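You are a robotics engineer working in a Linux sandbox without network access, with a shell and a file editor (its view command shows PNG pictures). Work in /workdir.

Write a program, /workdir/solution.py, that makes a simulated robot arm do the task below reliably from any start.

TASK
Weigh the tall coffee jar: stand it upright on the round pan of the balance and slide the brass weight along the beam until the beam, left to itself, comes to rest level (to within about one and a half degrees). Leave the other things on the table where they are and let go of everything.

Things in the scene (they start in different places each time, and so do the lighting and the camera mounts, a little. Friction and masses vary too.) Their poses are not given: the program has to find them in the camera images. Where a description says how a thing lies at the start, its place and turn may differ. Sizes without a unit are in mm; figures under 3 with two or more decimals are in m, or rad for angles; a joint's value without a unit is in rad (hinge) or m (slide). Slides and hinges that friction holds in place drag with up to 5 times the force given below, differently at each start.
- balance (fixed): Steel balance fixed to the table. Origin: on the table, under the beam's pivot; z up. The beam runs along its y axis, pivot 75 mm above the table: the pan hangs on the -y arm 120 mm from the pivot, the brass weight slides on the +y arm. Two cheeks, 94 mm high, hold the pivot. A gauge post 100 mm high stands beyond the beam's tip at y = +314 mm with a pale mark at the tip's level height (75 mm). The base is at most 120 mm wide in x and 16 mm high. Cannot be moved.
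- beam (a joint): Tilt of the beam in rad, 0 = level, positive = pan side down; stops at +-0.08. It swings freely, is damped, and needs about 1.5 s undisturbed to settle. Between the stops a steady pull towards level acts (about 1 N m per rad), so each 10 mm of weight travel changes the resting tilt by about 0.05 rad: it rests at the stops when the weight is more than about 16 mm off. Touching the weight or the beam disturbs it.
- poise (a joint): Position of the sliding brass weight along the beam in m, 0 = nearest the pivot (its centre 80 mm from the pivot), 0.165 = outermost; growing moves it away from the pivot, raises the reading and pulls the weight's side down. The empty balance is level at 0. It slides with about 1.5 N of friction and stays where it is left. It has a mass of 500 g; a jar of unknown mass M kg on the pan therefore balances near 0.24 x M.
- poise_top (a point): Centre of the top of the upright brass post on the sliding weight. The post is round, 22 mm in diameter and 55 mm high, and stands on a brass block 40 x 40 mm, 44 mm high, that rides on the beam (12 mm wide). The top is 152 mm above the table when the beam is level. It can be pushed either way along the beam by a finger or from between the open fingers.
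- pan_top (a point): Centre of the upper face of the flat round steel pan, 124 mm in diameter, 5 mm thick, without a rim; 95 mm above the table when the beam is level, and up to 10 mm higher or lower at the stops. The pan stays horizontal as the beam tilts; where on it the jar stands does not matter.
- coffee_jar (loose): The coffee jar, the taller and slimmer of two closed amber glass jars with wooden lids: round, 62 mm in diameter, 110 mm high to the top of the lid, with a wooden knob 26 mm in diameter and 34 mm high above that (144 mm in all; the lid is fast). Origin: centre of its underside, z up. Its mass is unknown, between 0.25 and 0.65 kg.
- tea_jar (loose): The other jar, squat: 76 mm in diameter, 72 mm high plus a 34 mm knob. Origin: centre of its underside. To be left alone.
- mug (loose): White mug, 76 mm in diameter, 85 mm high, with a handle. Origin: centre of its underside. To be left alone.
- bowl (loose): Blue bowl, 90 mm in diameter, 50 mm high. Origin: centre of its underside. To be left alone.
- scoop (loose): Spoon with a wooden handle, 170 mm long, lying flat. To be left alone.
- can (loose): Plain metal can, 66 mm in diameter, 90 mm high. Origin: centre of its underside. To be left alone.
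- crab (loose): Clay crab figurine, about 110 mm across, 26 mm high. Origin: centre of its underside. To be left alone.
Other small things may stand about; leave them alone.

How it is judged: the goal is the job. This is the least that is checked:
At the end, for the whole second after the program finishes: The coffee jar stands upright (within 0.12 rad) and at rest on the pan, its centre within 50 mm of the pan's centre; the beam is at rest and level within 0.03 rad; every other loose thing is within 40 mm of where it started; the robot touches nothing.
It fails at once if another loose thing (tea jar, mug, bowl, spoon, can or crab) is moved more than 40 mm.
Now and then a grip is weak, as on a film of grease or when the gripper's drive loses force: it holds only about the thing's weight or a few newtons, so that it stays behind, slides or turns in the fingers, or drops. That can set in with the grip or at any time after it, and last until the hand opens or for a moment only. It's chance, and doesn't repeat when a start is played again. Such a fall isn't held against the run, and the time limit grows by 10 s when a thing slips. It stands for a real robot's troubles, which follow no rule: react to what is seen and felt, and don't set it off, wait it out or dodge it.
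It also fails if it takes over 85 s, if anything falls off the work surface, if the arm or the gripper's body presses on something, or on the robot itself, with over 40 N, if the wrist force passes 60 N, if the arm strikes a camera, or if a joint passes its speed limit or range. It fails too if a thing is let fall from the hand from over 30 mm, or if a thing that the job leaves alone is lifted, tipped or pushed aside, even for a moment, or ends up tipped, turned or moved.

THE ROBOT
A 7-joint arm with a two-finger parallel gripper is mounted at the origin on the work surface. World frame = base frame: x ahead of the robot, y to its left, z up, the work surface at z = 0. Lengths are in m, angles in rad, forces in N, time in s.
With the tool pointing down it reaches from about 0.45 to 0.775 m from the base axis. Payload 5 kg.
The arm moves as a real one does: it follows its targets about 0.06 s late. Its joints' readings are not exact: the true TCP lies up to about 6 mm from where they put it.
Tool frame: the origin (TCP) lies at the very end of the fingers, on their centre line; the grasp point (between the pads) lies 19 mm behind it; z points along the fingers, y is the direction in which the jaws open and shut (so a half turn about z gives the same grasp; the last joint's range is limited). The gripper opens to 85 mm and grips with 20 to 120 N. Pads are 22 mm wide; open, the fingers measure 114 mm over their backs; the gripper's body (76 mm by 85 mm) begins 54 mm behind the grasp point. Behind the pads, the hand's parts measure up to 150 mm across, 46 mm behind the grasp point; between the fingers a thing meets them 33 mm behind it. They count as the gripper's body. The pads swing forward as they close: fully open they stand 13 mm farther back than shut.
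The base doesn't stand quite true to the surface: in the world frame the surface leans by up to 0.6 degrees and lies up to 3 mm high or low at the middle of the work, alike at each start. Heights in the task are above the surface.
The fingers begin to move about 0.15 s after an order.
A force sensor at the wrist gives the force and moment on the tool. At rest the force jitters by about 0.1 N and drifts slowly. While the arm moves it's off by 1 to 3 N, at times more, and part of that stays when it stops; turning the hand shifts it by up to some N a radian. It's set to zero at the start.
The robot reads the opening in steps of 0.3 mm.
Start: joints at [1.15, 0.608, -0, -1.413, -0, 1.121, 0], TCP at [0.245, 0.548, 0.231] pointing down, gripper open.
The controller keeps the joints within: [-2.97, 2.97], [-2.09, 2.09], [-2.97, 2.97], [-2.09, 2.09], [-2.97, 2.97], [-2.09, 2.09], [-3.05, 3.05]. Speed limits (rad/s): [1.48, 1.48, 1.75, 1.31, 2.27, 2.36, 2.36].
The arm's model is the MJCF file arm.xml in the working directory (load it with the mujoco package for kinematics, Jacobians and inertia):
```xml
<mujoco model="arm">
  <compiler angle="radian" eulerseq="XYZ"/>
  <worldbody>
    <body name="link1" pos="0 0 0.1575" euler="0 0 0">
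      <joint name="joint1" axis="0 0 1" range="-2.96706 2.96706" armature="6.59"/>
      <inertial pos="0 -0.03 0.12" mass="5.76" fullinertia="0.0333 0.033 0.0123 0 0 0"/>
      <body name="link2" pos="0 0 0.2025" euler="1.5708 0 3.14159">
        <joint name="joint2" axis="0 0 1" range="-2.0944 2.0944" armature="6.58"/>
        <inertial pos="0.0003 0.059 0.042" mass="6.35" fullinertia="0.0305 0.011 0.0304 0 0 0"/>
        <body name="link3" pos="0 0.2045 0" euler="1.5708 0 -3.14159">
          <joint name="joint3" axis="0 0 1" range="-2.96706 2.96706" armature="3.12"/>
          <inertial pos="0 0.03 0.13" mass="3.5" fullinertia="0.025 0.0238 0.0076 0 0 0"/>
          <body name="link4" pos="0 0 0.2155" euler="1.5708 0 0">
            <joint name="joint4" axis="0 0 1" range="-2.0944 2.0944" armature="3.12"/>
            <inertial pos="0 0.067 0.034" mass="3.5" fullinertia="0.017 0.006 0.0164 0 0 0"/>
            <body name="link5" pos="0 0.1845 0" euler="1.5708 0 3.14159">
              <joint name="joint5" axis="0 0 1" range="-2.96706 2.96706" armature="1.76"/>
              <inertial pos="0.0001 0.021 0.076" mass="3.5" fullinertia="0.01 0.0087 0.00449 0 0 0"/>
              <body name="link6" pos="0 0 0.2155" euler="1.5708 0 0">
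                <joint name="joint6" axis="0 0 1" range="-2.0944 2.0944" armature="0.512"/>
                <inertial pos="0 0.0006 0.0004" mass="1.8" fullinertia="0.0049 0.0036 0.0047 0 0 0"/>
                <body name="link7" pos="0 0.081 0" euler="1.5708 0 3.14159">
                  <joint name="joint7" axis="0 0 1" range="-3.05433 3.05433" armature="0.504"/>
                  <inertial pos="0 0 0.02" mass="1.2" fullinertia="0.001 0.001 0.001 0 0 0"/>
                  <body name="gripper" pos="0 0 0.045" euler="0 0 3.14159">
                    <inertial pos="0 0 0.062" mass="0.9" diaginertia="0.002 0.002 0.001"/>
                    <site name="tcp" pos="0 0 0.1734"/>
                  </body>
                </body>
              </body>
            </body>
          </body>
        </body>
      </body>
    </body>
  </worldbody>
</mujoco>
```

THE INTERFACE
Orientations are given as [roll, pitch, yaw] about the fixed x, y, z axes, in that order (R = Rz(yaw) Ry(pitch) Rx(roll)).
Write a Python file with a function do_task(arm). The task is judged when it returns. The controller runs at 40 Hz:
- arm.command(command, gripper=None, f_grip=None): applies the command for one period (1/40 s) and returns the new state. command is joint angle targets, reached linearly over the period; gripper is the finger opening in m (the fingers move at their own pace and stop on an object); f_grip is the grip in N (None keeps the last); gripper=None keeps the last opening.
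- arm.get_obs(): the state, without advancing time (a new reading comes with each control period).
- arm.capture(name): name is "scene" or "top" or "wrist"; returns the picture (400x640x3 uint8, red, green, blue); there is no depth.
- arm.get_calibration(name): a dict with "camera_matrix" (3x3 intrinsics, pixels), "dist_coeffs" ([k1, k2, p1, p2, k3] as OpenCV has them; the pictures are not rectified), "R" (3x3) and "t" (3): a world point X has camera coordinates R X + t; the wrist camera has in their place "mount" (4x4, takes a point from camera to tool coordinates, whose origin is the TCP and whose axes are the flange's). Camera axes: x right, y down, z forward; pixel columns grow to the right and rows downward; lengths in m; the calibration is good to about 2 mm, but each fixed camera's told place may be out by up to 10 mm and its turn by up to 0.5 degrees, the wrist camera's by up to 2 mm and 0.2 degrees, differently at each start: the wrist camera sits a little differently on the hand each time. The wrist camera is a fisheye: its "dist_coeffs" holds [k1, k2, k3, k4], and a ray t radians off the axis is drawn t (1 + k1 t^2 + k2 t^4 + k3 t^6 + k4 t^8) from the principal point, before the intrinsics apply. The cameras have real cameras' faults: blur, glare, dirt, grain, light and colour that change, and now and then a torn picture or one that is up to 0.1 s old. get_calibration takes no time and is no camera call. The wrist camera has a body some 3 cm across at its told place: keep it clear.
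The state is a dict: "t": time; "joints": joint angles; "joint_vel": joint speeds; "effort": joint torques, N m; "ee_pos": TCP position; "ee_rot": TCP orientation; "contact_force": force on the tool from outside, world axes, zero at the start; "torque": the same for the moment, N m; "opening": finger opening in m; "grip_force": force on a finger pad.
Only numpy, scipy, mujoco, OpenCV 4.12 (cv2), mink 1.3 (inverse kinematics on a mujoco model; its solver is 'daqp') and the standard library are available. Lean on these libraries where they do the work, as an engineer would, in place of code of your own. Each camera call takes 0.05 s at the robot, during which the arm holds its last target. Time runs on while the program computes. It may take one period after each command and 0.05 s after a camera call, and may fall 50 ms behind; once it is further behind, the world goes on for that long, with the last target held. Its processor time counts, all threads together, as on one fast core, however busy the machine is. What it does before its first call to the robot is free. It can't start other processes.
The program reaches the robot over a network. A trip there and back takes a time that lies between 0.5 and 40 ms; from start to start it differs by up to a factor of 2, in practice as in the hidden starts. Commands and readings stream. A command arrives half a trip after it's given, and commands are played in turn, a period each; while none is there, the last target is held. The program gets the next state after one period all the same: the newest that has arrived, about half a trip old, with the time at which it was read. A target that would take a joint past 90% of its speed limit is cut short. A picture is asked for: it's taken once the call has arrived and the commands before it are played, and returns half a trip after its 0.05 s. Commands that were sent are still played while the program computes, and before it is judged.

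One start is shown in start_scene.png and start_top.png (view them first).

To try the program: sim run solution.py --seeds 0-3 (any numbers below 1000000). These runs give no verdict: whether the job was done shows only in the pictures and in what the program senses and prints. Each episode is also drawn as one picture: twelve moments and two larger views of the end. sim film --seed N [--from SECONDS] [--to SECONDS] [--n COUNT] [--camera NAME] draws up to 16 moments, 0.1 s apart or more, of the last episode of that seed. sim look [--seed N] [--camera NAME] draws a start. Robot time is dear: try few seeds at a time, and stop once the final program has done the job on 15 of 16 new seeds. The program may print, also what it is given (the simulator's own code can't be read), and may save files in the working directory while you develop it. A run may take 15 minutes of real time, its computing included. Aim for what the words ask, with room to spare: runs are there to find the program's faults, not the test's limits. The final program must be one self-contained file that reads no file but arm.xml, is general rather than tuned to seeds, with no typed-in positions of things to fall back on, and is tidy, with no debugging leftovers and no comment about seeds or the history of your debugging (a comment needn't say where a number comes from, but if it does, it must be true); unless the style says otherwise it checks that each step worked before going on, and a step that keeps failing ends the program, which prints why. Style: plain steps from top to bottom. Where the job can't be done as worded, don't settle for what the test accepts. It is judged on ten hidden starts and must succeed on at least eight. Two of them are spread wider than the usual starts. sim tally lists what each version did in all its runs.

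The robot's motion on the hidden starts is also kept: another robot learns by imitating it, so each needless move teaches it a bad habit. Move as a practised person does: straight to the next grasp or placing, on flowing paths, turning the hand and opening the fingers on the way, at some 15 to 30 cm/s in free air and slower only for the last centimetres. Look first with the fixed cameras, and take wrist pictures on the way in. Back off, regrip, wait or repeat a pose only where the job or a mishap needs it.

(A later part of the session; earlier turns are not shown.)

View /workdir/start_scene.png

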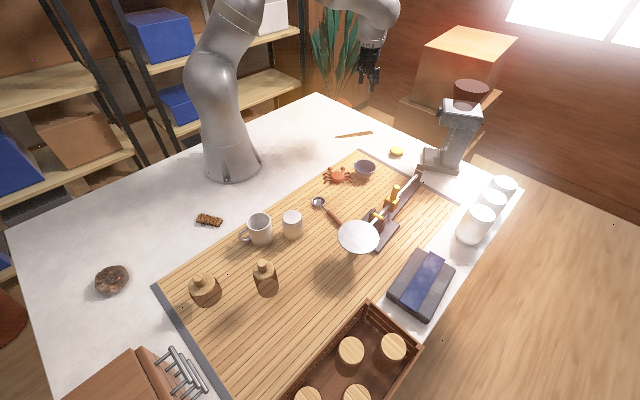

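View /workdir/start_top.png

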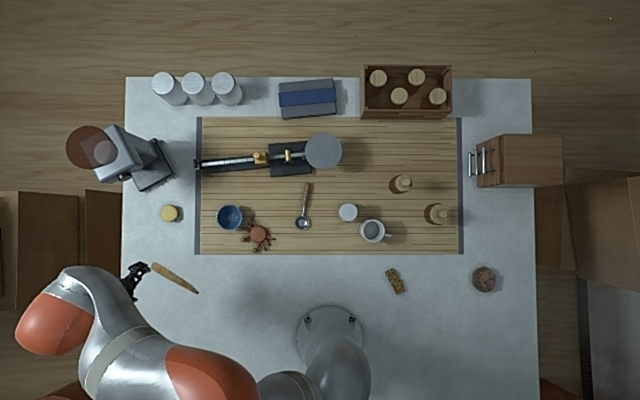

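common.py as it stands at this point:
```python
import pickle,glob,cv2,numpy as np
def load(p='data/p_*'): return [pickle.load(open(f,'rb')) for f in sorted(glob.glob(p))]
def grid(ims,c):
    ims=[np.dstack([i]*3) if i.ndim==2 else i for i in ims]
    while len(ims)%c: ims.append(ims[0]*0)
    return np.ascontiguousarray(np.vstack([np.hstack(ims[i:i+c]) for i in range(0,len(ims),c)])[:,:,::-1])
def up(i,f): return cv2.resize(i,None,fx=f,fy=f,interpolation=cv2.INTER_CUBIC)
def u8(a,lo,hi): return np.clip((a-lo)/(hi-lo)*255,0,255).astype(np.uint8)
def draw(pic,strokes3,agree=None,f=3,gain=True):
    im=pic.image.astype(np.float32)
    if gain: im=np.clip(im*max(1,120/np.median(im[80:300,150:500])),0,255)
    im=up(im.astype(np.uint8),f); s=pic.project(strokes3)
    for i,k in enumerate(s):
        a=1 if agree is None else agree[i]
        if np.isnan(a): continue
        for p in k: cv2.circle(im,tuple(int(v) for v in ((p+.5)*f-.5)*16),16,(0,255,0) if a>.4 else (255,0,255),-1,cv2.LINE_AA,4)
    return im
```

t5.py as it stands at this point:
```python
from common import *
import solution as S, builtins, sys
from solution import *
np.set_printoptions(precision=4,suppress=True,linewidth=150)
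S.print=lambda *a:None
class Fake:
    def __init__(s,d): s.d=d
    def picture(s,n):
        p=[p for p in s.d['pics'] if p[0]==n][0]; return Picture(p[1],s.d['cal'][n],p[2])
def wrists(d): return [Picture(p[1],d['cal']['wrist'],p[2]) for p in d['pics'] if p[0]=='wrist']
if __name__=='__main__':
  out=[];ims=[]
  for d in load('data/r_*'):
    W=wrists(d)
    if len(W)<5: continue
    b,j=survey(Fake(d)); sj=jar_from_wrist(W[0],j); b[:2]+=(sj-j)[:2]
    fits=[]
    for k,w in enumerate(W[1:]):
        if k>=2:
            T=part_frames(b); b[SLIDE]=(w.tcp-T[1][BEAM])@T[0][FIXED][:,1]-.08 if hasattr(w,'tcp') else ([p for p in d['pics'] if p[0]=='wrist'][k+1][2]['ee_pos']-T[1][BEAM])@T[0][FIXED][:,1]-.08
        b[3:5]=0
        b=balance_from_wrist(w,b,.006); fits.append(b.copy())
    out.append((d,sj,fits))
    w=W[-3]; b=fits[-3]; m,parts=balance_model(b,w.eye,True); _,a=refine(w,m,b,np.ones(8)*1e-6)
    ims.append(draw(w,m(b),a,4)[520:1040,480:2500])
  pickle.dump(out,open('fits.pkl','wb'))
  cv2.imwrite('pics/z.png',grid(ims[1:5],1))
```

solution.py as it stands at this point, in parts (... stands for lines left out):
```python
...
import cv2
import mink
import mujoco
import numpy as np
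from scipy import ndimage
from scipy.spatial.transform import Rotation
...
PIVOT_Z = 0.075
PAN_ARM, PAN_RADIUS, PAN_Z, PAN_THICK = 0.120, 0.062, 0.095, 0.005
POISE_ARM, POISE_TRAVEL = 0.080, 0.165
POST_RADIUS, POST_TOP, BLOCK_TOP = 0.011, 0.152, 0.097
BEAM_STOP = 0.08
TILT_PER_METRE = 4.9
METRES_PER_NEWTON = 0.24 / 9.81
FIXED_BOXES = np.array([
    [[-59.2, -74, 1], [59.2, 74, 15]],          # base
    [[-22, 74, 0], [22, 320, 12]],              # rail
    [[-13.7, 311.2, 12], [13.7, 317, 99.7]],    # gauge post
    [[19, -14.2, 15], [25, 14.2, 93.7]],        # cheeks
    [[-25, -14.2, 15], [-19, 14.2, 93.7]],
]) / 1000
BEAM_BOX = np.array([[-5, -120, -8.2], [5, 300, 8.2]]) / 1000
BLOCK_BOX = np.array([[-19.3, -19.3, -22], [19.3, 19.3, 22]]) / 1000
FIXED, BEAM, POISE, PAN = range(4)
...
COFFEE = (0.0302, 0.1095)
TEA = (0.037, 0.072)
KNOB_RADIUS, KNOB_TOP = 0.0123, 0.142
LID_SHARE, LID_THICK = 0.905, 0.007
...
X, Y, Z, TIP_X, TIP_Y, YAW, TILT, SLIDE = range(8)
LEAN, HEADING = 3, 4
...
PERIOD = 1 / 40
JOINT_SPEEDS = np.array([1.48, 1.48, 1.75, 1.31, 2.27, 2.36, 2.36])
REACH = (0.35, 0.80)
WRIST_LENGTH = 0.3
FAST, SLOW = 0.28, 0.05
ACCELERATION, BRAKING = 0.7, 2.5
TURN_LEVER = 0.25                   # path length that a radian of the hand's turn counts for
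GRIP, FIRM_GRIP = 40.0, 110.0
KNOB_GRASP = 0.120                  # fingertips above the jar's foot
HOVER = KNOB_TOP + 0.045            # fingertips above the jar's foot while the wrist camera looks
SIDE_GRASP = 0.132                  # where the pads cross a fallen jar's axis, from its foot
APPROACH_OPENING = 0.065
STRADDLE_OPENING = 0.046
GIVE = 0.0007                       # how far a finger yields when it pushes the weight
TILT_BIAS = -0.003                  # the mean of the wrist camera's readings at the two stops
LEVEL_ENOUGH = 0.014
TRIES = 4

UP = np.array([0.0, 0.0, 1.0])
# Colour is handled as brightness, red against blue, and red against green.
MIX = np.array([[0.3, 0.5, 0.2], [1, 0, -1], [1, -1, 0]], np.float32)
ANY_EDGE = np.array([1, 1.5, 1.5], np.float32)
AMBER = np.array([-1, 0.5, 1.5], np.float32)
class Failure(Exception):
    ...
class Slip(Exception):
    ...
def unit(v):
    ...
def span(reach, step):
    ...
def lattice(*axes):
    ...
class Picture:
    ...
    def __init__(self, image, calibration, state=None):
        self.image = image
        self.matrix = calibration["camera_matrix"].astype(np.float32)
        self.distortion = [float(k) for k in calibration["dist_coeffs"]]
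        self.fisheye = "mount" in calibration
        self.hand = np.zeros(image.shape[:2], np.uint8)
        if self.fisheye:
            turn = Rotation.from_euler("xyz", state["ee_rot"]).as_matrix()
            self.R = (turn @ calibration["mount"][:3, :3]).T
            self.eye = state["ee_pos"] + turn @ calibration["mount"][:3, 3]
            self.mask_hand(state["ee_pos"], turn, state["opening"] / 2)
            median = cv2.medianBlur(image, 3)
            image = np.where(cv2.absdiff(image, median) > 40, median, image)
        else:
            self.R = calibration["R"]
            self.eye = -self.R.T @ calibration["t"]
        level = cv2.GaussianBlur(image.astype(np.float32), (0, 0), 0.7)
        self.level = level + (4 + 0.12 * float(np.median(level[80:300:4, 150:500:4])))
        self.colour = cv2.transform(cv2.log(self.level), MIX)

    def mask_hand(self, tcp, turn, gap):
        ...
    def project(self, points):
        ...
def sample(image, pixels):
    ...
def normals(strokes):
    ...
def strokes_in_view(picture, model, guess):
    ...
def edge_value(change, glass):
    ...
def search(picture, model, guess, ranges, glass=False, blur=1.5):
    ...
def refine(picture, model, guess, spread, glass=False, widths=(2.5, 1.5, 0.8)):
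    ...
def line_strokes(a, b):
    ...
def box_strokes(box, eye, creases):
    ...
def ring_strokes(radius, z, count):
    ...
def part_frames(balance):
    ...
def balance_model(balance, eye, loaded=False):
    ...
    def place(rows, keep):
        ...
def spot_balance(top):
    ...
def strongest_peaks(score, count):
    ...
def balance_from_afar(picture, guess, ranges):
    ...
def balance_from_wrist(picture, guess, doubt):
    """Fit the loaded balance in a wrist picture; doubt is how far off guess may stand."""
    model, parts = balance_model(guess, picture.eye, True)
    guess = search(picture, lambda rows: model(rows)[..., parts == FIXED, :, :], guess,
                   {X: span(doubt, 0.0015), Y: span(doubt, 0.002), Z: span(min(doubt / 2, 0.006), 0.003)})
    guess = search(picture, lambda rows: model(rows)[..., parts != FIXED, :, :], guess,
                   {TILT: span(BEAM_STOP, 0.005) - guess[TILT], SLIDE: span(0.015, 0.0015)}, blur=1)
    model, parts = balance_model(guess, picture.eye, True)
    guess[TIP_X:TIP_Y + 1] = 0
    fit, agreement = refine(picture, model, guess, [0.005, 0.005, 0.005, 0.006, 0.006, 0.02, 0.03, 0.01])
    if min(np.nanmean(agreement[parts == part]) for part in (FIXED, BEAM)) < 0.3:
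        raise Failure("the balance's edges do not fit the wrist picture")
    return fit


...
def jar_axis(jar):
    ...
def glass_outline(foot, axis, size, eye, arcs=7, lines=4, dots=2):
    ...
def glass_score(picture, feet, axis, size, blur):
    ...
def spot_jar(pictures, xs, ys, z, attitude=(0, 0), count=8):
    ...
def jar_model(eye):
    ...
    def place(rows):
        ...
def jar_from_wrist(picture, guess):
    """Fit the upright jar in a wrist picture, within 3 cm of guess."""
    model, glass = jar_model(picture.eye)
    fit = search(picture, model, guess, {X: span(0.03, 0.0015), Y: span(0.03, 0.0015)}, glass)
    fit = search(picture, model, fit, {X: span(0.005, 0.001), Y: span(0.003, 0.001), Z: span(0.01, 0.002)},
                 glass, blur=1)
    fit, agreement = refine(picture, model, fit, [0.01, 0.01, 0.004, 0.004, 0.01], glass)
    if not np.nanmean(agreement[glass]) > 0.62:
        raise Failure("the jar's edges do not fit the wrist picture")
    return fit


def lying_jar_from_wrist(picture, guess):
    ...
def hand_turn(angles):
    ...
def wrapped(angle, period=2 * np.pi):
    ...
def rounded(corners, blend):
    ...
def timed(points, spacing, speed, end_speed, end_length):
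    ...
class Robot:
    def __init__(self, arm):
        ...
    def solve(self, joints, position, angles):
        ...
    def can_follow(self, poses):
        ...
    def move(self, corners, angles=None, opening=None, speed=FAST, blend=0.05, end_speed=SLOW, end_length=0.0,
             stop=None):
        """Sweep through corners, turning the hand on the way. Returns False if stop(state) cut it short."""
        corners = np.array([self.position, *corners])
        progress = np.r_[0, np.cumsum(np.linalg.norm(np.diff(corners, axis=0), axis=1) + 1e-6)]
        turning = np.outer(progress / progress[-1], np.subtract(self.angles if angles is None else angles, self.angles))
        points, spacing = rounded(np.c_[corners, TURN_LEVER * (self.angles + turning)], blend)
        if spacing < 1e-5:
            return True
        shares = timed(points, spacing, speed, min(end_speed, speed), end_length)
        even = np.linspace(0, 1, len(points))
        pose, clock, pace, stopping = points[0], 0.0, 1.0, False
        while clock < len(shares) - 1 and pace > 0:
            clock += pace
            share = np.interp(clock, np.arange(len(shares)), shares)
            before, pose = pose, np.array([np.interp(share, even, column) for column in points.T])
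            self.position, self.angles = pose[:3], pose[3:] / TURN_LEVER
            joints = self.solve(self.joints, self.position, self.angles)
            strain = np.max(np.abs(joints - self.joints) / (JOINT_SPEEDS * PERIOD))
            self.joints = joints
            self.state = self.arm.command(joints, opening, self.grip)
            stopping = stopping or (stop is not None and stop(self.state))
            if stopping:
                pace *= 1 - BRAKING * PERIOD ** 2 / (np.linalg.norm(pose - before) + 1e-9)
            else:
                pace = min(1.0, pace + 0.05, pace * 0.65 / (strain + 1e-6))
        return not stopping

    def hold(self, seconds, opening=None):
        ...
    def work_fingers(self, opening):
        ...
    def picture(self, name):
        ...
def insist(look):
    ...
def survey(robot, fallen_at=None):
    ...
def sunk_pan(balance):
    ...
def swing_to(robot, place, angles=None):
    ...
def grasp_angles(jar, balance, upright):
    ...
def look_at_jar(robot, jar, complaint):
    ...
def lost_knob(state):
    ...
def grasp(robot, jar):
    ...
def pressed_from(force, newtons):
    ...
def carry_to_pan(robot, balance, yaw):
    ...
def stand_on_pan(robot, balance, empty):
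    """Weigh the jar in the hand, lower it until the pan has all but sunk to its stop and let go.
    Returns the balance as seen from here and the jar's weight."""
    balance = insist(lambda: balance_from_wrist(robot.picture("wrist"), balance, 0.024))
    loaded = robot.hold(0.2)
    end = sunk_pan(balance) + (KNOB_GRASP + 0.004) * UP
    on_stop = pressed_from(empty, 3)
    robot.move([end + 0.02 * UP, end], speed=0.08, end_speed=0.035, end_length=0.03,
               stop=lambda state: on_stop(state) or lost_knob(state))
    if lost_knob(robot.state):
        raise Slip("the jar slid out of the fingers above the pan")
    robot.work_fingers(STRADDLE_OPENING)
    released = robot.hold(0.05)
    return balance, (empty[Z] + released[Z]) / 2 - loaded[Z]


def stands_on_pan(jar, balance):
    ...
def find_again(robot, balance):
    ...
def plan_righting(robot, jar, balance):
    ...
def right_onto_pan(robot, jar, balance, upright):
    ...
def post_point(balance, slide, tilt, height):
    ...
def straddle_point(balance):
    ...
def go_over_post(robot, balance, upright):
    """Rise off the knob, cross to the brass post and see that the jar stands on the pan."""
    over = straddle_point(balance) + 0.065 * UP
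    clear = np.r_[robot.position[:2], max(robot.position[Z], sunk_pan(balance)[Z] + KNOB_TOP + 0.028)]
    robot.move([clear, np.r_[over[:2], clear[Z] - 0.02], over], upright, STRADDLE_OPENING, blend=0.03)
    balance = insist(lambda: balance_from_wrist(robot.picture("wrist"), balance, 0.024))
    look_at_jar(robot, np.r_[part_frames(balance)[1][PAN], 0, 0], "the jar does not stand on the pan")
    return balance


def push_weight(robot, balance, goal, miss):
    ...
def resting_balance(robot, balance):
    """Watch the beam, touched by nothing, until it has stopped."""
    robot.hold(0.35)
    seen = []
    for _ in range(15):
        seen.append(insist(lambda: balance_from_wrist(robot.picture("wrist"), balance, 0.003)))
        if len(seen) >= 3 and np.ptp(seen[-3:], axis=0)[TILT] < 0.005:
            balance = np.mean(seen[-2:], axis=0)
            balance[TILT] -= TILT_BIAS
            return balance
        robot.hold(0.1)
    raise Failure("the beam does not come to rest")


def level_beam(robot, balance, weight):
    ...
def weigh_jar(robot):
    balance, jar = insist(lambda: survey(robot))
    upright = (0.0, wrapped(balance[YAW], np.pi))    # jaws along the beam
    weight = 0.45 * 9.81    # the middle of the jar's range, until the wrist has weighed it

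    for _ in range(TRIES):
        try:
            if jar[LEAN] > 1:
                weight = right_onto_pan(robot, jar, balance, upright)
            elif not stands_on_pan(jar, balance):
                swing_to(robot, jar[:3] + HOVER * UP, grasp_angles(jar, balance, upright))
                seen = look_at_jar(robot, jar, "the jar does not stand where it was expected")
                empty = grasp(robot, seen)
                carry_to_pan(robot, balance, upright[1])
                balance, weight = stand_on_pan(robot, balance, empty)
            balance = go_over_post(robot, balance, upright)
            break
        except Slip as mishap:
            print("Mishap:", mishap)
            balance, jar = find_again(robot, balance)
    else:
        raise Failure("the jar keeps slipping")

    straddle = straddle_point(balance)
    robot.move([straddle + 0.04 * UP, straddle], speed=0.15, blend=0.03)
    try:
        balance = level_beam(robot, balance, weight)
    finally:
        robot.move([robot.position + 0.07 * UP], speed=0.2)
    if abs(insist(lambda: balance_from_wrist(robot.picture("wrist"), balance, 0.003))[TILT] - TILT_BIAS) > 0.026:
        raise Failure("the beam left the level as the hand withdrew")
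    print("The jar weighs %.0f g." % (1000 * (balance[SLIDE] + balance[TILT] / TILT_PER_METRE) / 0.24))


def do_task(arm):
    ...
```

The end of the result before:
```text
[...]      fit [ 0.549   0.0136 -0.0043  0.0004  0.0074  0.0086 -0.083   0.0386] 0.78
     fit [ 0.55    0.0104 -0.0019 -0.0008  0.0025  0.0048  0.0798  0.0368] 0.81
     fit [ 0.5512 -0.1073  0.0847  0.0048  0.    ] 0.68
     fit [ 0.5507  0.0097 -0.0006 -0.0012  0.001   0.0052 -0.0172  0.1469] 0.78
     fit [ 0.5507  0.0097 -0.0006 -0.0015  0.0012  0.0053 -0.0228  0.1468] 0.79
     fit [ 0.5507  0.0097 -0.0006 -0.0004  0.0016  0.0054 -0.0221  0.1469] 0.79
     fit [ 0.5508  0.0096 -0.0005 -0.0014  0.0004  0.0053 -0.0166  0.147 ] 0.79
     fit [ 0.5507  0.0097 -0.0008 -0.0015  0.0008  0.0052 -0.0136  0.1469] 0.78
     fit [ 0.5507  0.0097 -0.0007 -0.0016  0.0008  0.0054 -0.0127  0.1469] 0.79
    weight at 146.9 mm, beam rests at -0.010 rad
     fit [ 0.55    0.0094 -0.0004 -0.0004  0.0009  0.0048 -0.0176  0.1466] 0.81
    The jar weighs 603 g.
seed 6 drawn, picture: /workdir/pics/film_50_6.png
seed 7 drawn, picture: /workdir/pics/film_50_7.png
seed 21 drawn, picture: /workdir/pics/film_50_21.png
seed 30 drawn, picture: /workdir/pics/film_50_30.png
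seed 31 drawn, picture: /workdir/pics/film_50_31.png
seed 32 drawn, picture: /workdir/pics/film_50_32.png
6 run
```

```bash
cd /workdir; python - <<'E'
s=open('solution.py').read()
def rep(a,b):
    global s
    assert a in s,a
    s=s.replace(a,b)
rep('''        if len(seen) >= 3 and np.ptp(seen[-3:], axis=0)[TILT] < 0.005:
            balance = np.mean(seen[-2:], axis=0)''','''        if len(seen) >= 4 and np.ptp(seen[-4:], axis=0)[TILT] < 0.005:
            balance = np.mean(seen[-3:], axis=0)''')
rep("for _ in range(15):","for _ in range(20):")
rep("agreement[glass]) > 0.62","agreement[glass]) > 0.57")
rep("        self.image = image\n","")
rep("if min(np.nanmean(agreement[parts == part]) for part in (FIXED, BEAM)) < 0.3:","if not all(np.nanmean(agreement[parts == part]) > 0.4 for part in (FIXED, BEAM)):")
rep('''    balance = insist(lambda: balance_from_wrist(robot.picture("wrist"), balance, 0.024))
    look_at_jar(robot, np.r_[part_frames(balance)[1][PAN], 0, 0], "the jar does not stand on the pan")
    return balance
''','''    return insist(lambda: balance_from_wrist(robot.picture("wrist"), balance, 0.024))
''')
rep("Rise off the knob, cross to the brass post and see that the jar stands on the pan.","Rise off the knob and cross to the brass post; returns the balance as seen from there.")
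rep('''            if jar[LEAN] > 1:
''','''            landed_on_pan = stands_on_pan(jar, balance)
            if jar[LEAN] > 1:
''')
rep("elif not stands_on_pan(jar, balance):","elif not landed_on_pan:")
rep('''            balance = go_over_post(robot, balance, upright)
''','''            balance = go_over_post(robot, balance, upright)
            if not landed_on_pan:
                look_at_jar(robot, np.r_[part_frames(balance)[1][PAN], 0, 0], "the jar does not stand on the pan")
''')
rep('''    if abs(insist(lambda: balance_from_wrist(robot.picture("wrist"), balance, 0.003))[TILT] - TILT_BIAS) > 0.026:
''','''    left = insist(lambda: balance_from_wrist(robot.picture("wrist"), balance, 0.003))
    if abs(left[TILT] - TILT_BIAS) > LEVEL:
''')
rep("LEVEL_ENOUGH = 0.014","LEVEL, LEVEL_ENOUGH = 0.026, 0.014  # the tilt allowed, and the tilt at which adjusting stops")
rep('''        turning = np.outer(progress / progress[-1], np.subtract(self.angles if angles is None else angles, self.angles))
        points, spacing = rounded(np.c_[corners, TURN_LEVER * (self.angles + turning)], blend)''','''        turn = np.zeros(2) if angles is None else angles - self.angles
        turning = self.angles + np.outer(progress / progress[-1], turn)
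        points, spacing = rounded(np.c_[corners, TURN_LEVER * turning], blend)''')
open('solution.py','w').write(s)
E
awk 'length>120' solution.py; grep -n "print\|seed" solution.py; sed -n 1,80p solution.py; sim run solution.py --seeds 100-107
```

```text
607:            print("looking again:", trouble)
850:        print("weight at %.1f mm, beam rests at %+.3f rad" % (1000 * balance[SLIDE], balance[TILT]))
883:            print("Mishap:", mishap)
897:    print("The jar weighs %.0f g." % (1000 * (balance[SLIDE] + balance[TILT] / TILT_PER_METRE) / 0.24))
904:        print("Stopped:", trouble)
"""Weigh the coffee jar: stand it on the balance's pan, then slide the brass weight until
the beam rests level.

Things are found by fitting their known edges to the pictures. The wrist sensor gives a
first guess of where the weight belongs; the wrist camera reads the beam's resting tilt.
"""
import cv2
import mink
import mujoco
import numpy as np
from scipy import ndimage
from scipy.spatial.transform import Rotation

cv2.setNumThreads(1)

# The balance. Boxes are [low corner, high corner] in the frame of their part.
PIVOT_Z = 0.075
PAN_ARM, PAN_RADIUS, PAN_Z, PAN_THICK = 0.120, 0.062, 0.095, 0.005
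POISE_ARM, POISE_TRAVEL = 0.080, 0.165
POST_RADIUS, POST_TOP, BLOCK_TOP = 0.011, 0.152, 0.097
BEAM_STOP = 0.08
TILT_PER_METRE = 4.9
METRES_PER_NEWTON = 0.24 / 9.81
FIXED_BOXES = np.array([
    [[-59.2, -74, 1], [59.2, 74, 15]],          # base
    [[-22, 74, 0], [22, 320, 12]],              # rail
    [[-13.7, 311.2, 12], [13.7, 317, 99.7]],    # gauge post
    [[19, -14.2, 15], [25, 14.2, 93.7]],        # cheeks
    [[-25, -14.2, 15], [-19, 14.2, 93.7]],
]) / 1000
BEAM_BOX = np.array([[-5, -120, -8.2], [5, 300, 8.2]]) / 1000
BLOCK_BOX = np.array([[-19.3, -19.3, -22], [19.3, 19.3, 22]]) / 1000
FIXED, BEAM, POISE, PAN = range(4)

# The jars as they show in pictures: (radius, height to the top of the lid).
COFFEE = (0.0302, 0.1095)
TEA = (0.037, 0.072)
KNOB_RADIUS, KNOB_TOP = 0.0123, 0.142
LID_SHARE, LID_THICK = 0.905, 0.007

# The numbers that describe a balance; a jar has X, Y, Z of its foot, then LEAN and HEADING.
X, Y, Z, TIP_X, TIP_Y, YAW, TILT, SLIDE = range(8)
LEAN, HEADING = 3, 4

# The robot and its moves.
PERIOD = 1 / 40
JOINT_SPEEDS = np.array([1.48, 1.48, 1.75, 1.31, 2.27, 2.36, 2.36])
REACH = (0.35, 0.80)
WRIST_LENGTH = 0.3
FAST, SLOW = 0.28, 0.05
ACCELERATION, BRAKING = 0.7, 2.5
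TURN_LEVER = 0.25                   # path length that a radian of the hand's turn counts for
GRIP, FIRM_GRIP = 40.0, 110.0
KNOB_GRASP = 0.120                  # fingertips above the jar's foot
HOVER = KNOB_TOP + 0.045            # fingertips above the jar's foot while the wrist camera looks
SIDE_GRASP = 0.132                  # where the pads cross a fallen jar's axis, from its foot
APPROACH_OPENING = 0.065
STRADDLE_OPENING = 0.046
GIVE = 0.0007                       # how far a finger yields when it pushes the weight
TILT_BIAS = -0.003                  # the mean of the wrist camera's readings at the two stops
LEVEL, LEVEL_ENOUGH = 0.026, 0.014  # the tilt allowed, and the tilt at which adjusting stops
TRIES = 4

UP = np.array([0.0, 0.0, 1.0])
# Colour is handled as brightness, red against blue, and red against green.
MIX = np.array([[0.3, 0.5, 0.2], [1, 0, -1], [1, -1, 0]], np.float32)
ANY_EDGE = np.array([1, 1.5, 1.5], np.float32)
AMBER = np.array([-1, 0.5, 1.5], np.float32)


class Failure(Exception):
    """A step did not work and cannot be put right."""


class Slip(Exception):
    """The jar is not in the hand, or not where it was put."""


def unit(v):
    return v / (np.linalg.norm(v, axis=-1, keepdims=True) + 1e-12)
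seed 100: ran (18.94 s, 0.34 s of it while the program computed)
  peaks (forces smoothed over 0.04 s; joint_speed as a share of its limit): {'wrist_N': 7.97, 'joint_speed': 0.41}
  printed:
    weight at 59.9 mm, beam rests at +0.040 rad
    weight at 68.0 mm, beam rests at -0.002 rad
    The jar weighs 282 g.
seed 101: ran (18.94 s, 0.33 s of it while the program computed)
  peaks (forces smoothed over 0.04 s; joint_speed as a share of its limit): {'wrist_N': 7.18, 'joint_speed': 0.44}
  printed:
    weight at 85.6 mm, beam rests at +0.062 rad
    weight at 97.9 mm, beam rests at -0.003 rad
    The jar weighs 405 g.
seed 102: ran (17.97 s, 0.36 s of it while the program computed)
  peaks (forces smoothed over 0.04 s; joint_speed as a share of its limit): {'wrist_N': 8.77, 'joint_speed': 0.43}
  printed:
    weight at 105.6 mm, beam rests at -0.003 rad
    The jar weighs 437 g.
seed 103: ran (16.85 s, 0.31 s of it while the program computed)
  peaks (forces smoothed over 0.04 s; joint_speed as a share of its limit): {'wrist_N': 8.04, 'joint_speed': 0.42}
  printed:
    weight at 85.0 mm, beam rests at +0.008 rad
    The jar weighs 361 g.
seed 104: ran (17.78 s, 0.38 s of it while the program computed)
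  peaks (forces smoothed over 0.04 s; joint_speed as a share of its limit): {'wrist_N': 7.0, 'joint_speed': 0.55}
  printed:
    weight at 125.0 mm, beam rests at -0.001 rad
    The jar weighs 520 g.
seed 105: ran (17.21 s, 0.33 s of it while the program computed)
  peaks (forces smoothed over 0.04 s; joint_speed as a share of its limit): {'wrist_N': 11.18, 'joint_speed': 0.44}
  printed:
    weight at 120.0 mm, beam rests at +0.003 rad
    The jar weighs 503 g.
seed 106: ran (18.25 s, 0.43 s of it while the program computed)
  peaks (forces smoothed over 0.04 s; joint_speed as a share of its limit): {'wrist_N': 8.12, 'joint_speed': 0.56}
  printed:
    weight at 151.0 mm, beam rests at +0.006 rad
    The jar weighs 634 g.
seed 107: ran (18.42 s, 0.37 s of it while the program computed)
  peaks (forces smoothed over 0.04 s; joint_speed as a share of its limit): {'wrist_N': 6.75, 'joint_speed': 0.57}
  printed:
    weight at 81.1 mm, beam rests at +0.015 rad
    weight at 84.4 mm, beam rests at -0.001 rad
    The jar weighs 351 g.
seed 100 drawn, picture: /workdir/pics/film_58_100.png
seed 101 drawn, picture: /workdir/pics/film_58_101.png
seed 102 drawn, picture: /workdir/pics/film_58_102.png
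seed 103 drawn, picture: /workdir/pics/film_58_103.png
seed 104 drawn, picture: /workdir/pics/film_58_104.png
seed 105 drawn, picture: /workdir/pics/film_58_105.png
seed 106 drawn, picture: /workdir/pics/film_58_106.png
seed 107 drawn, picture: /workdir/pics/film_58_107.png
8 run
```

```bash
cd /workdir; wc -l solution.py; grep -n "^def \|^class \|^# ---" solution.py; python - <<'E'
from common import *
ims=[cv2.imread('pics/film_58_%d.png'%s)[675:,:,::-1] for s in range(100,108)]
cv2.imwrite('pics/z.png',grid([cv2.resize(i,None,fx=.8,fy=.8,interpolation=cv2.INTER_AREA) for i in ims],2))
E
```

View /workdir/pics/z.png

View /workdir/pics/film_58_101.png

```text
904 solution.py
71:class Failure(Exception):
75:class Slip(Exception):
79:def unit(v):
83:def span(reach, step):
88:def lattice(*axes):
92:# ---------------------------------------------------------------- pictures
94:class Picture:
145:def sample(image, pixels):
151:# ---------------------------------------------------------------- edge fitting
154:def normals(strokes):
159:def strokes_in_view(picture, model, guess):
174:def edge_value(change, glass):
180:def search(picture, model, guess, ranges, glass=False, blur=1.5):
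194:def refine(picture, model, guess, spread, glass=False, widths=(2.5, 1.5, 0.8)):
222:def line_strokes(a, b):
228:def box_strokes(box, eye, creases):
241:def ring_strokes(radius, z, count):
246:# ---------------------------------------------------------------- seeing the balance
248:def part_frames(balance):
259:def balance_model(balance, eye, loaded=False):
293:def spot_balance(top):
327:def strongest_peaks(score, count):
332:def balance_from_afar(picture, guess, ranges):
343:def balance_from_wrist(picture, guess, doubt):
358:# ---------------------------------------------------------------- seeing the jar
360:def jar_axis(jar):
364:def glass_outline(foot, axis, size, eye, arcs=7, lines=4, dots=2):
383:def glass_score(picture, feet, axis, size, blur):
393:def spot_jar(pictures, xs, ys, z, attitude=(0, 0), count=8):
416:def jar_model(eye):
433:def jar_from_wrist(picture, guess):
445:def lying_jar_from_wrist(picture, guess):
468:# ---------------------------------------------------------------- moving
470:def hand_turn(angles):
475:def wrapped(angle, period=2 * np.pi):
479:def rounded(corners, blend):
493:def timed(points, spacing, speed, end_speed, end_length):
509:class Robot:
601:def insist(look):
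611:# ---------------------------------------------------------------- the jar
613:def survey(robot, fallen_at=None):
639:def sunk_pan(balance):
644:def swing_to(robot, place, angles=None):
655:def grasp_angles(jar, balance, upright):
662:def look_at_jar(robot, jar, complaint):
669:def lost_knob(state):
673:def grasp(robot, jar):
686:def pressed_from(force, newtons):
691:def carry_to_pan(robot, balance, yaw):
699:def stand_on_pan(robot, balance, empty):
715:def stands_on_pan(jar, balance):
720:def find_again(robot, balance):
734:# ---------------------------------------------------------------- a jar that has fallen over
736:def plan_righting(robot, jar, balance):
756:def right_onto_pan(robot, jar, balance, upright):
784:# ---------------------------------------------------------------- the weight
786:def post_point(balance, slide, tilt, height):
793:def straddle_point(balance):
799:def go_over_post(robot, balance, upright):
807:def push_weight(robot, balance, goal, miss):
828:def resting_balance(robot, balance):
842:def level_beam(robot, balance, weight):
860:# ---------------------------------------------------------------- the job
862:def weigh_jar(robot):
900:def do_task(arm):
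```

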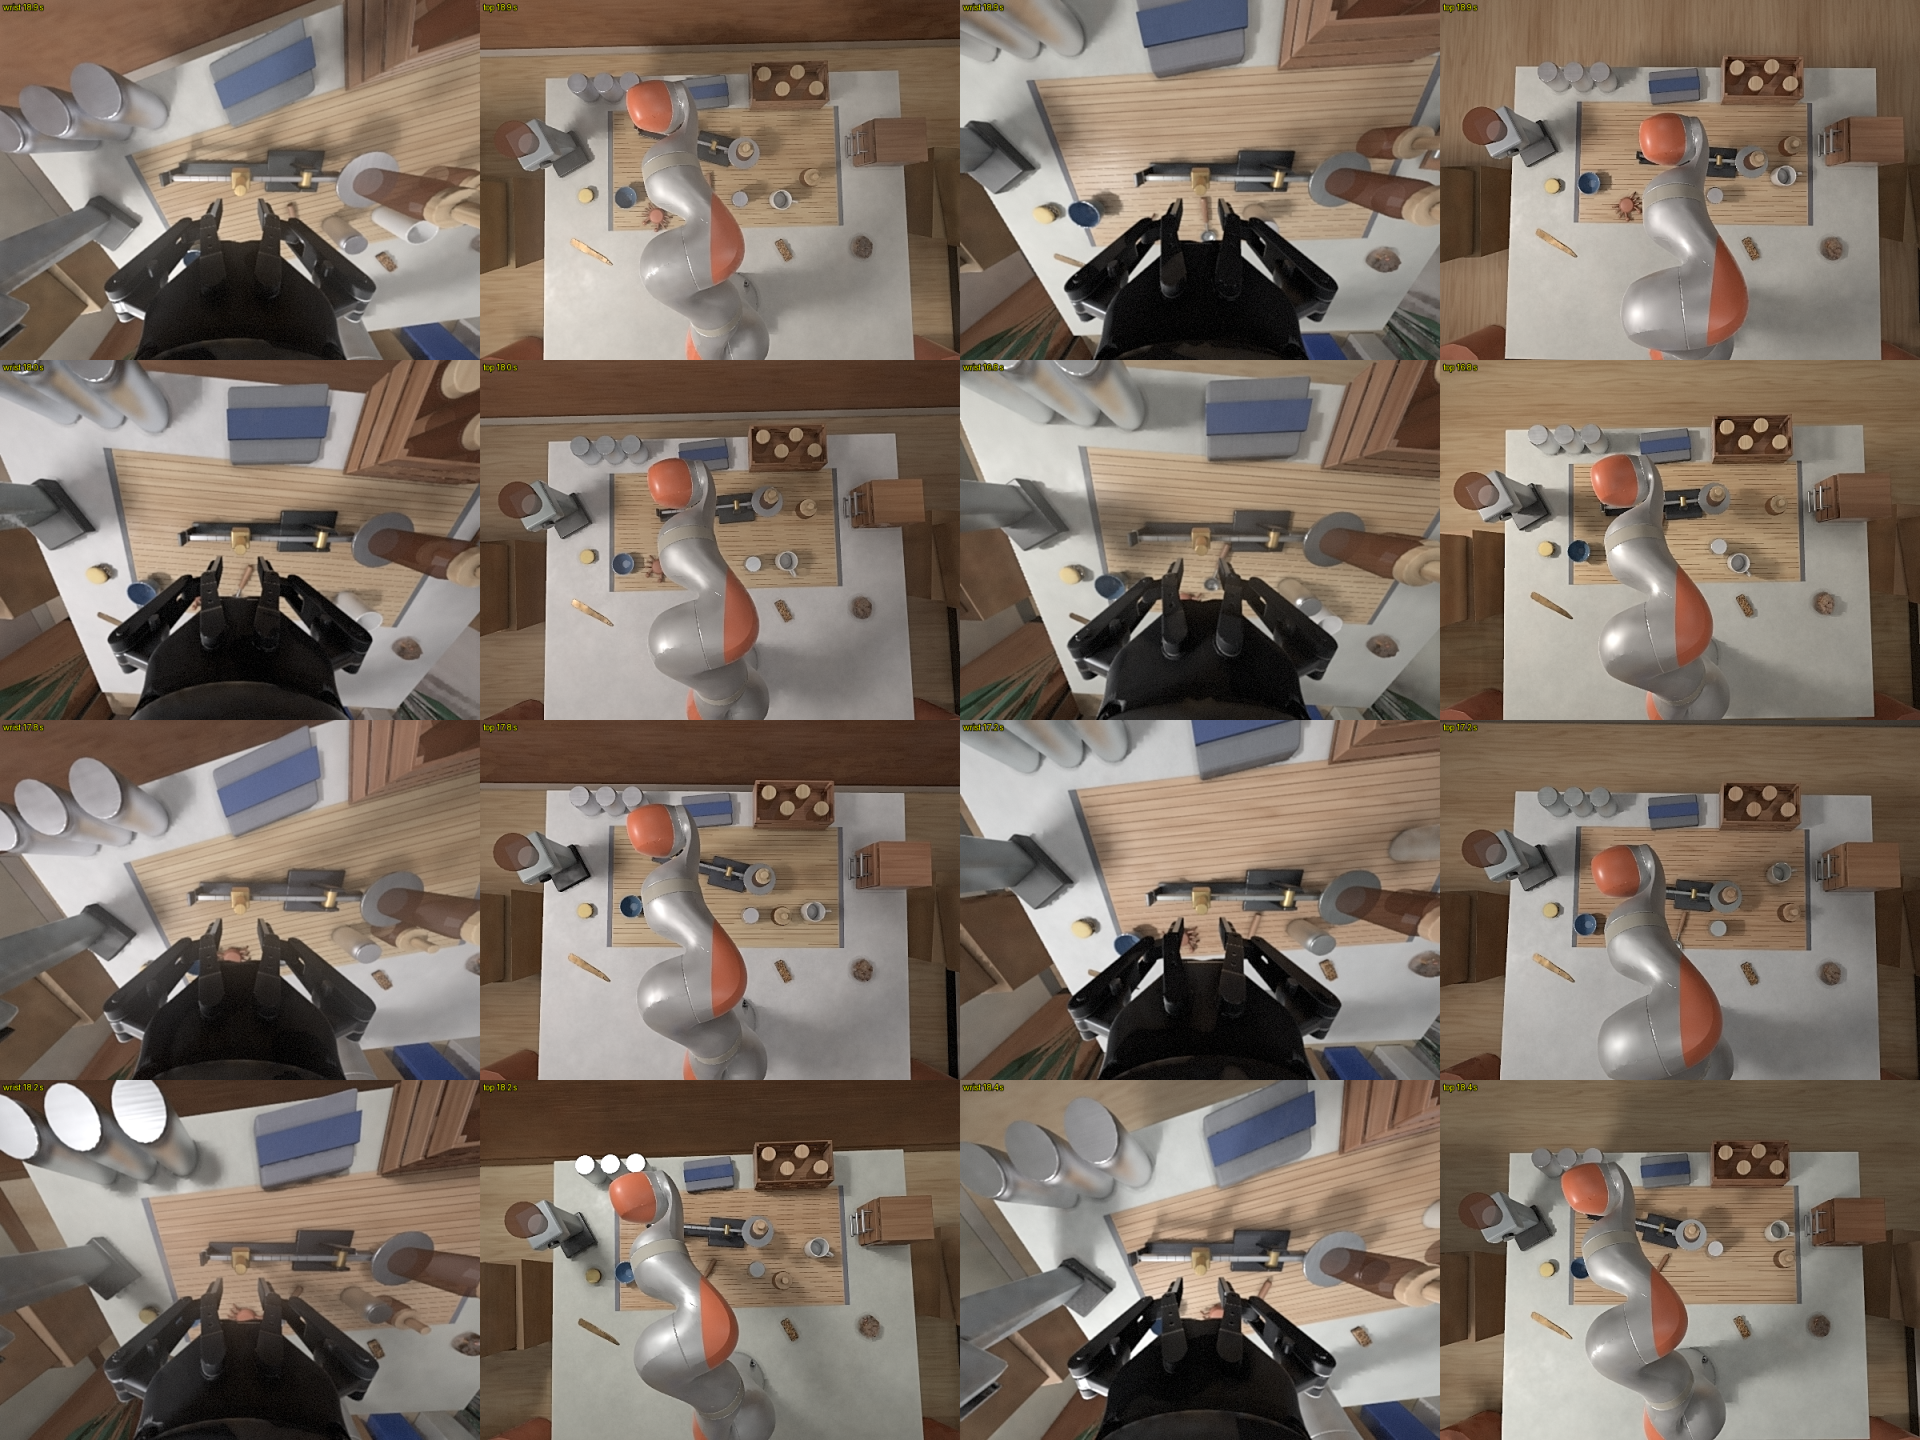

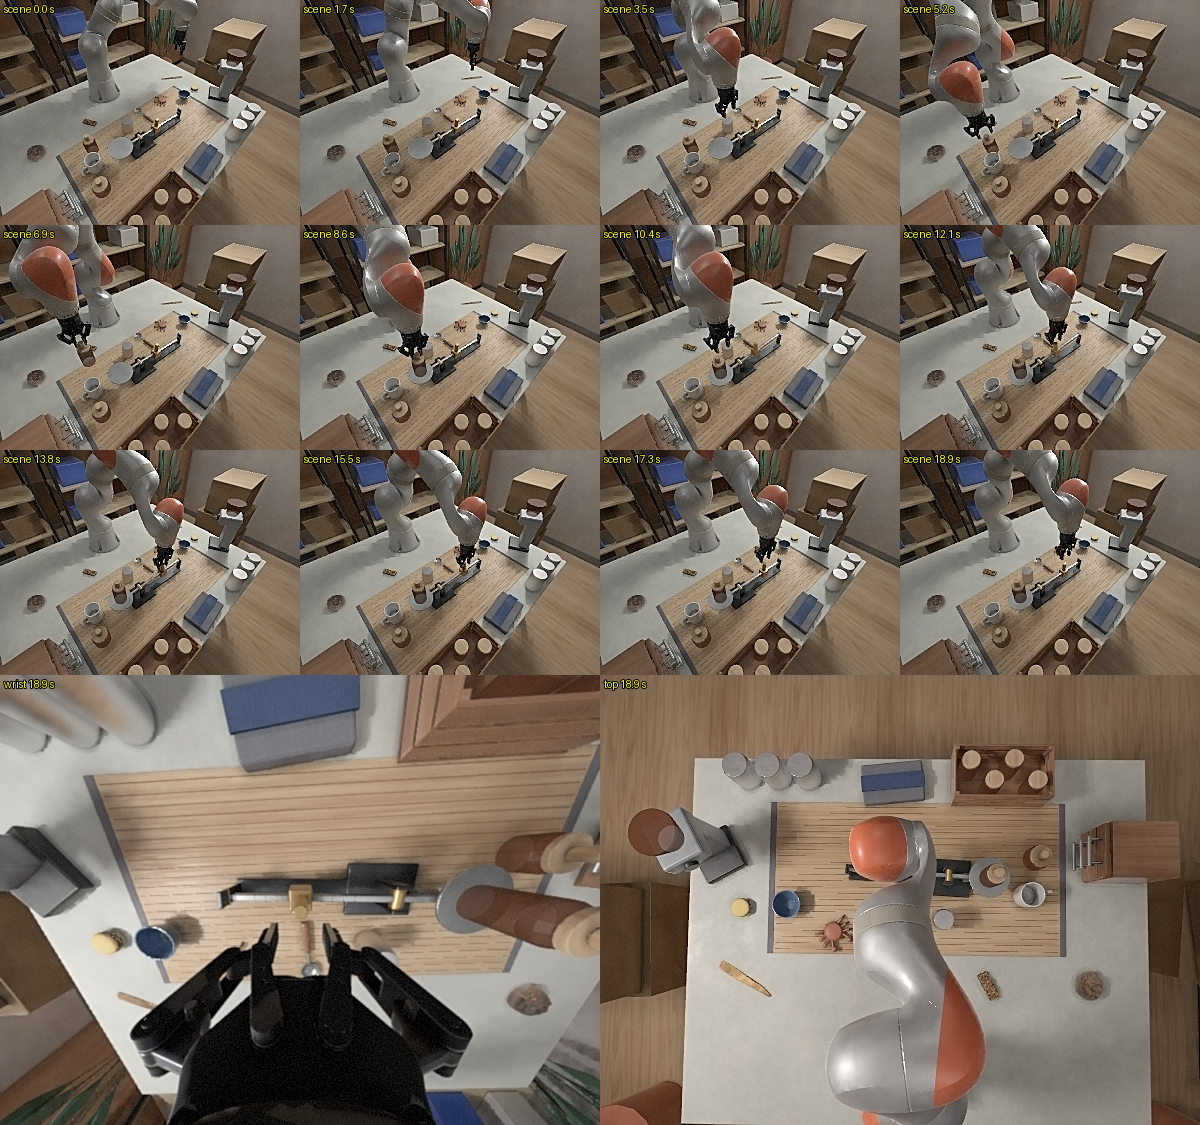

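```bash
cd /workdir; cat > t11.py <<'E'
from t5 import *
E_=[]
for f in sorted(glob.glob('data/r_*')):
    d=pickle.load(open(f,'rb')); L=d['log']; t=np.array([o['t'] for o in L]); g=np.array([o['grip_force'] for o in L]); Fz=np.array([o['contact_force'][2] for o in L])
    W=[p for p in d['pics'] if p[0]=='wrist']
    if t[-1]>27 or t[-1]<14 or len(W)<7: continue
    on=g>25; 
    if (np.diff(on.astype(int))>0).sum()!=1: continue
    i0=np.argmax(on); i1=i0+np.argmax(~on[i0:])
    if t[i1]-t[i0]<2.8: continue
    b,j=survey(Fake(d)); w=Picture(W[-1][1],d['cal']['wrist'],W[-1][2]); T=part_frames(b); b[SLIDE]=(W[-1][2]['ee_pos']-T[1][BEAM])@T[0][FIXED][:,1]-.08; b[TILT]=0
    try: b=balance_from_wrist(w,b,.024)
    except Failure: continue
    true=(b[SLIDE]+(b[TILT]+.003)/4.9)/METRES_PER_NEWTON
    k=np.searchsorted(t,W[1][2]['t']); loaded=Fz[k+1:k+9].mean(); empty=Fz[i0-14:i0-8].mean()
    z=np.array([o['ee_pos'][2] for o in L]); r=i1+np.argmax(z[i1:]>z[i1]+.0003)
    rel=Fz[r-5:r-2].mean(); rel2=Fz[r-9:r-2].mean()
    k2=np.searchsorted(t,W[2][2]['t']); post=Fz[k2:k2+2].mean()
    e=np.array([(empty+rel)/2,rel,rel2,empty,post])-loaded-true; E_.append(e); print(f[-8:],round(true,2),round(L[i0]['ee_rot'][2]-L[i1]['ee_rot'][2],2),e.round(2))
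print(np.mean(E_,0),np.sqrt(np.mean(np.square(E_),0)))
E
python t11.py
```

```text
1379.pkl 4.53 -0.0 [-0.14 -0.07  0.01 -0.2  -0.12]
3325.pkl 3.61 -0.0 [0.08 0.12 0.16 0.05 0.28]
5657.pkl 4.97 0.0 [-0.2  -0.15 -0.12 -0.24  0.2 ]
8832.pkl 3.42 -0.0 [-0.28 -0.4  -0.31 -0.17 -0.1 ]
4695.pkl 3.38 -0.0 [-0.26 -0.37 -0.3  -0.15 -0.02]
1768.pkl 3.38 -0.0 [0.02 0.05 0.16 0.   0.02]
2029.pkl 3.14 -0.0 [-0.26 -0.43 -0.3  -0.09 -0.1 ]
2760.pkl 3.02 -0.0 [-0.09 -0.08  0.03 -0.1   0.26]
9353.pkl 5.53 -0.0 [-0.25 -0.38 -0.28 -0.11 -0.09]
2823.pkl 4.27 0.0 [-0.14 -0.14 -0.09 -0.14  0.  ]
4695.pkl 3.4 -0.07 [-0.35 -0.56 -0.41 -0.13 -0.21]
7196.pkl 3.85 -0.41 [-0.25 -0.04 -0.06 -0.46 -0.11]
8125.pkl 4.63 -0.47 [-0.08 -0.02 -0.05 -0.15  0.16]
1549.pkl 5.86 -0.75 [ 0.04  0.1   0.13 -0.02  0.08]
9724.pkl 4.91 0.0 [-0.3  -0.32 -0.31 -0.28  0.13]
[-0.1631 -0.1802 -0.1157 -0.1461  0.0257] [0.2083 0.2734 0.2189 0.1886 0.1506]
```

```bash
cd /workdir; python - <<'E'
s=open('solution.py').read()
def rep(a,b):
    global s
    assert a in s,a
    s=s.replace(a,b)
rep('''    released = robot.hold(0.05)
    return balance, (empty[Z] + released[Z]) / 2 - loaded[Z]
''','''    return balance, loaded
''')
rep('''"""Weigh the jar in the hand, lower it until the pan has all but sunk to its stop and let go.
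    Returns the balance as seen from here and the jar's weight."""''','''"""Lower the jar until the pan has all but sunk to its stop, and let go.
    Returns the balance as seen from here and the force felt while the jar hung still."""''')
rep("            landed_on_pan = stands_on_pan(jar, balance)\n","            landed_on_pan, loaded = stands_on_pan(jar, balance), None\n")
rep("balance, weight = stand_on_pan","balance, loaded = stand_on_pan")
rep('''    straddle = straddle_point(balance)
    robot.move([straddle + 0.04''','''    if loaded is not None:
        weight = (robot.hold(0.125) - loaded)[Z]

    straddle = straddle_point(balance)
    robot.move([straddle + 0.04''')
open('solution.py','w').write(s)
E
sed -n '/^def weigh_jar/,$p' solution.py; sim run solution.py --seeds 200-207 | grep -v drawn
```

```text
def weigh_jar(robot):
    balance, jar = insist(lambda: survey(robot))
    upright = (0.0, wrapped(balance[YAW], np.pi))    # jaws along the beam
    weight = 0.45 * 9.81    # the middle of the jar's range, until the wrist has weighed it

    for _ in range(TRIES):
        try:
            landed_on_pan, loaded = stands_on_pan(jar, balance), None
            if jar[LEAN] > 1:
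                weight = right_onto_pan(robot, jar, balance, upright)
            elif not landed_on_pan:
                swing_to(robot, jar[:3] + HOVER * UP, grasp_angles(jar, balance, upright))
                seen = look_at_jar(robot, jar, "the jar does not stand where it was expected")
                empty = grasp(robot, seen)
                carry_to_pan(robot, balance, upright[1])
                balance, loaded = stand_on_pan(robot, balance, empty)
            balance = go_over_post(robot, balance, upright)
            if not landed_on_pan:
                look_at_jar(robot, np.r_[part_frames(balance)[1][PAN], 0, 0], "the jar does not stand on the pan")
            break
        except Slip as mishap:
            print("Mishap:", mishap)
            balance, jar = find_again(robot, balance)
    else:
        raise Failure("the jar keeps slipping")

    if loaded is not None:
        weight = (robot.hold(0.125) - loaded)[Z]

    straddle = straddle_point(balance)
    robot.move([straddle + 0.04 * UP, straddle], speed=0.15, blend=0.03)
    try:
        balance = level_beam(robot, balance, weight)
    finally:
        robot.move([robot.position + 0.07 * UP], speed=0.2)
    left = insist(lambda: balance_from_wrist(robot.picture("wrist"), balance, 0.003))
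    if abs(left[TILT] - TILT_BIAS) > LEVEL:
        raise Failure("the beam left the level as the hand withdrew")
    print("The jar weighs %.0f g." % (1000 * (balance[SLIDE] + balance[TILT] / TILT_PER_METRE) / 0.24))


def do_task(arm):
    try:
        weigh_jar(Robot(arm))
    except Failure as trouble:
        print("Stopped:", trouble)
seed 200: ran (17.52 s, 0.39 s of it while the program computed)
  peaks (forces smoothed over 0.04 s; joint_speed as a share of its limit): {'wrist_N': 13.34, 'joint_speed': 0.57}
  printed:
    weight at 129.3 mm, beam rests at +0.005 rad
    The jar weighs 543 g.
seed 201: ran (19.81 s, 0.42 s of it while the program computed)
  peaks (forces smoothed over 0.04 s; joint_speed as a share of its limit): {'wrist_N': 8.15, 'joint_speed': 0.43}
  printed:
    weight at 102.2 mm, beam rests at +0.030 rad
    weight at 108.6 mm, beam rests at -0.003 rad
    The jar weighs 450 g.
seed 202: ran (19.77 s, 0.39 s of it while the program computed)
  peaks (forces smoothed over 0.04 s; joint_speed as a share of its limit): {'wrist_N': 5.35, 'joint_speed': 0.49}
  printed:
    weight at 93.0 mm, beam rests at -0.025 rad
    weight at 87.7 mm, beam rests at +0.005 rad
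    The jar weighs 369 g.
seed 203: ran (20.22 s, 0.38 s of it while the program computed)
  peaks (forces smoothed over 0.04 s; joint_speed as a share of its limit): {'wrist_N': 6.95, 'joint_speed': 0.41}
  printed:
    weight at 127.8 mm, beam rests at -0.017 rad
    weight at 124.4 mm, beam rests at +0.001 rad
    The jar weighs 519 g.
seed 204: ran (18.53 s, 0.33 s of it while the program computed)
  peaks (forces smoothed over 0.04 s; joint_speed as a share of its limit): {'wrist_N': 8.35, 'joint_speed': 0.42}
  printed:
    weight at 149.8 mm, beam rests at +0.012 rad
    The jar weighs 634 g.
seed 205: ran (20.34 s, 0.33 s of it while the program computed)
  peaks (forces smoothed over 0.04 s; joint_speed as a share of its limit): {'wrist_N': 8.06, 'joint_speed': 0.59}
  printed:
    weight at 119.4 mm, beam rests at +0.041 rad
    weight at 126.9 mm, beam rests at -0.002 rad
    The jar weighs 527 g.
seed 206: ran (19.69 s, 0.27 s of it while the program computed)
  peaks (forces smoothed over 0.04 s; joint_speed as a share of its limit): {'wrist_N': 8.99, 'joint_speed': 0.5}
  printed:
    weight at 88.5 mm, beam rests at -0.031 rad
    weight at 83.3 mm, beam rests at -0.006 rad
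    The jar weighs 342 g.
seed 207: ran (17.72 s, 0.33 s of it while the program computed)
  peaks (forces smoothed over 0.04 s; joint_speed as a share of its limit): {'wrist_N': 8.6, 'joint_speed': 0.39}
  printed:
    weight at 147.4 mm, beam rests at -0.008 rad
    The jar weighs 607 g.
8 run
```

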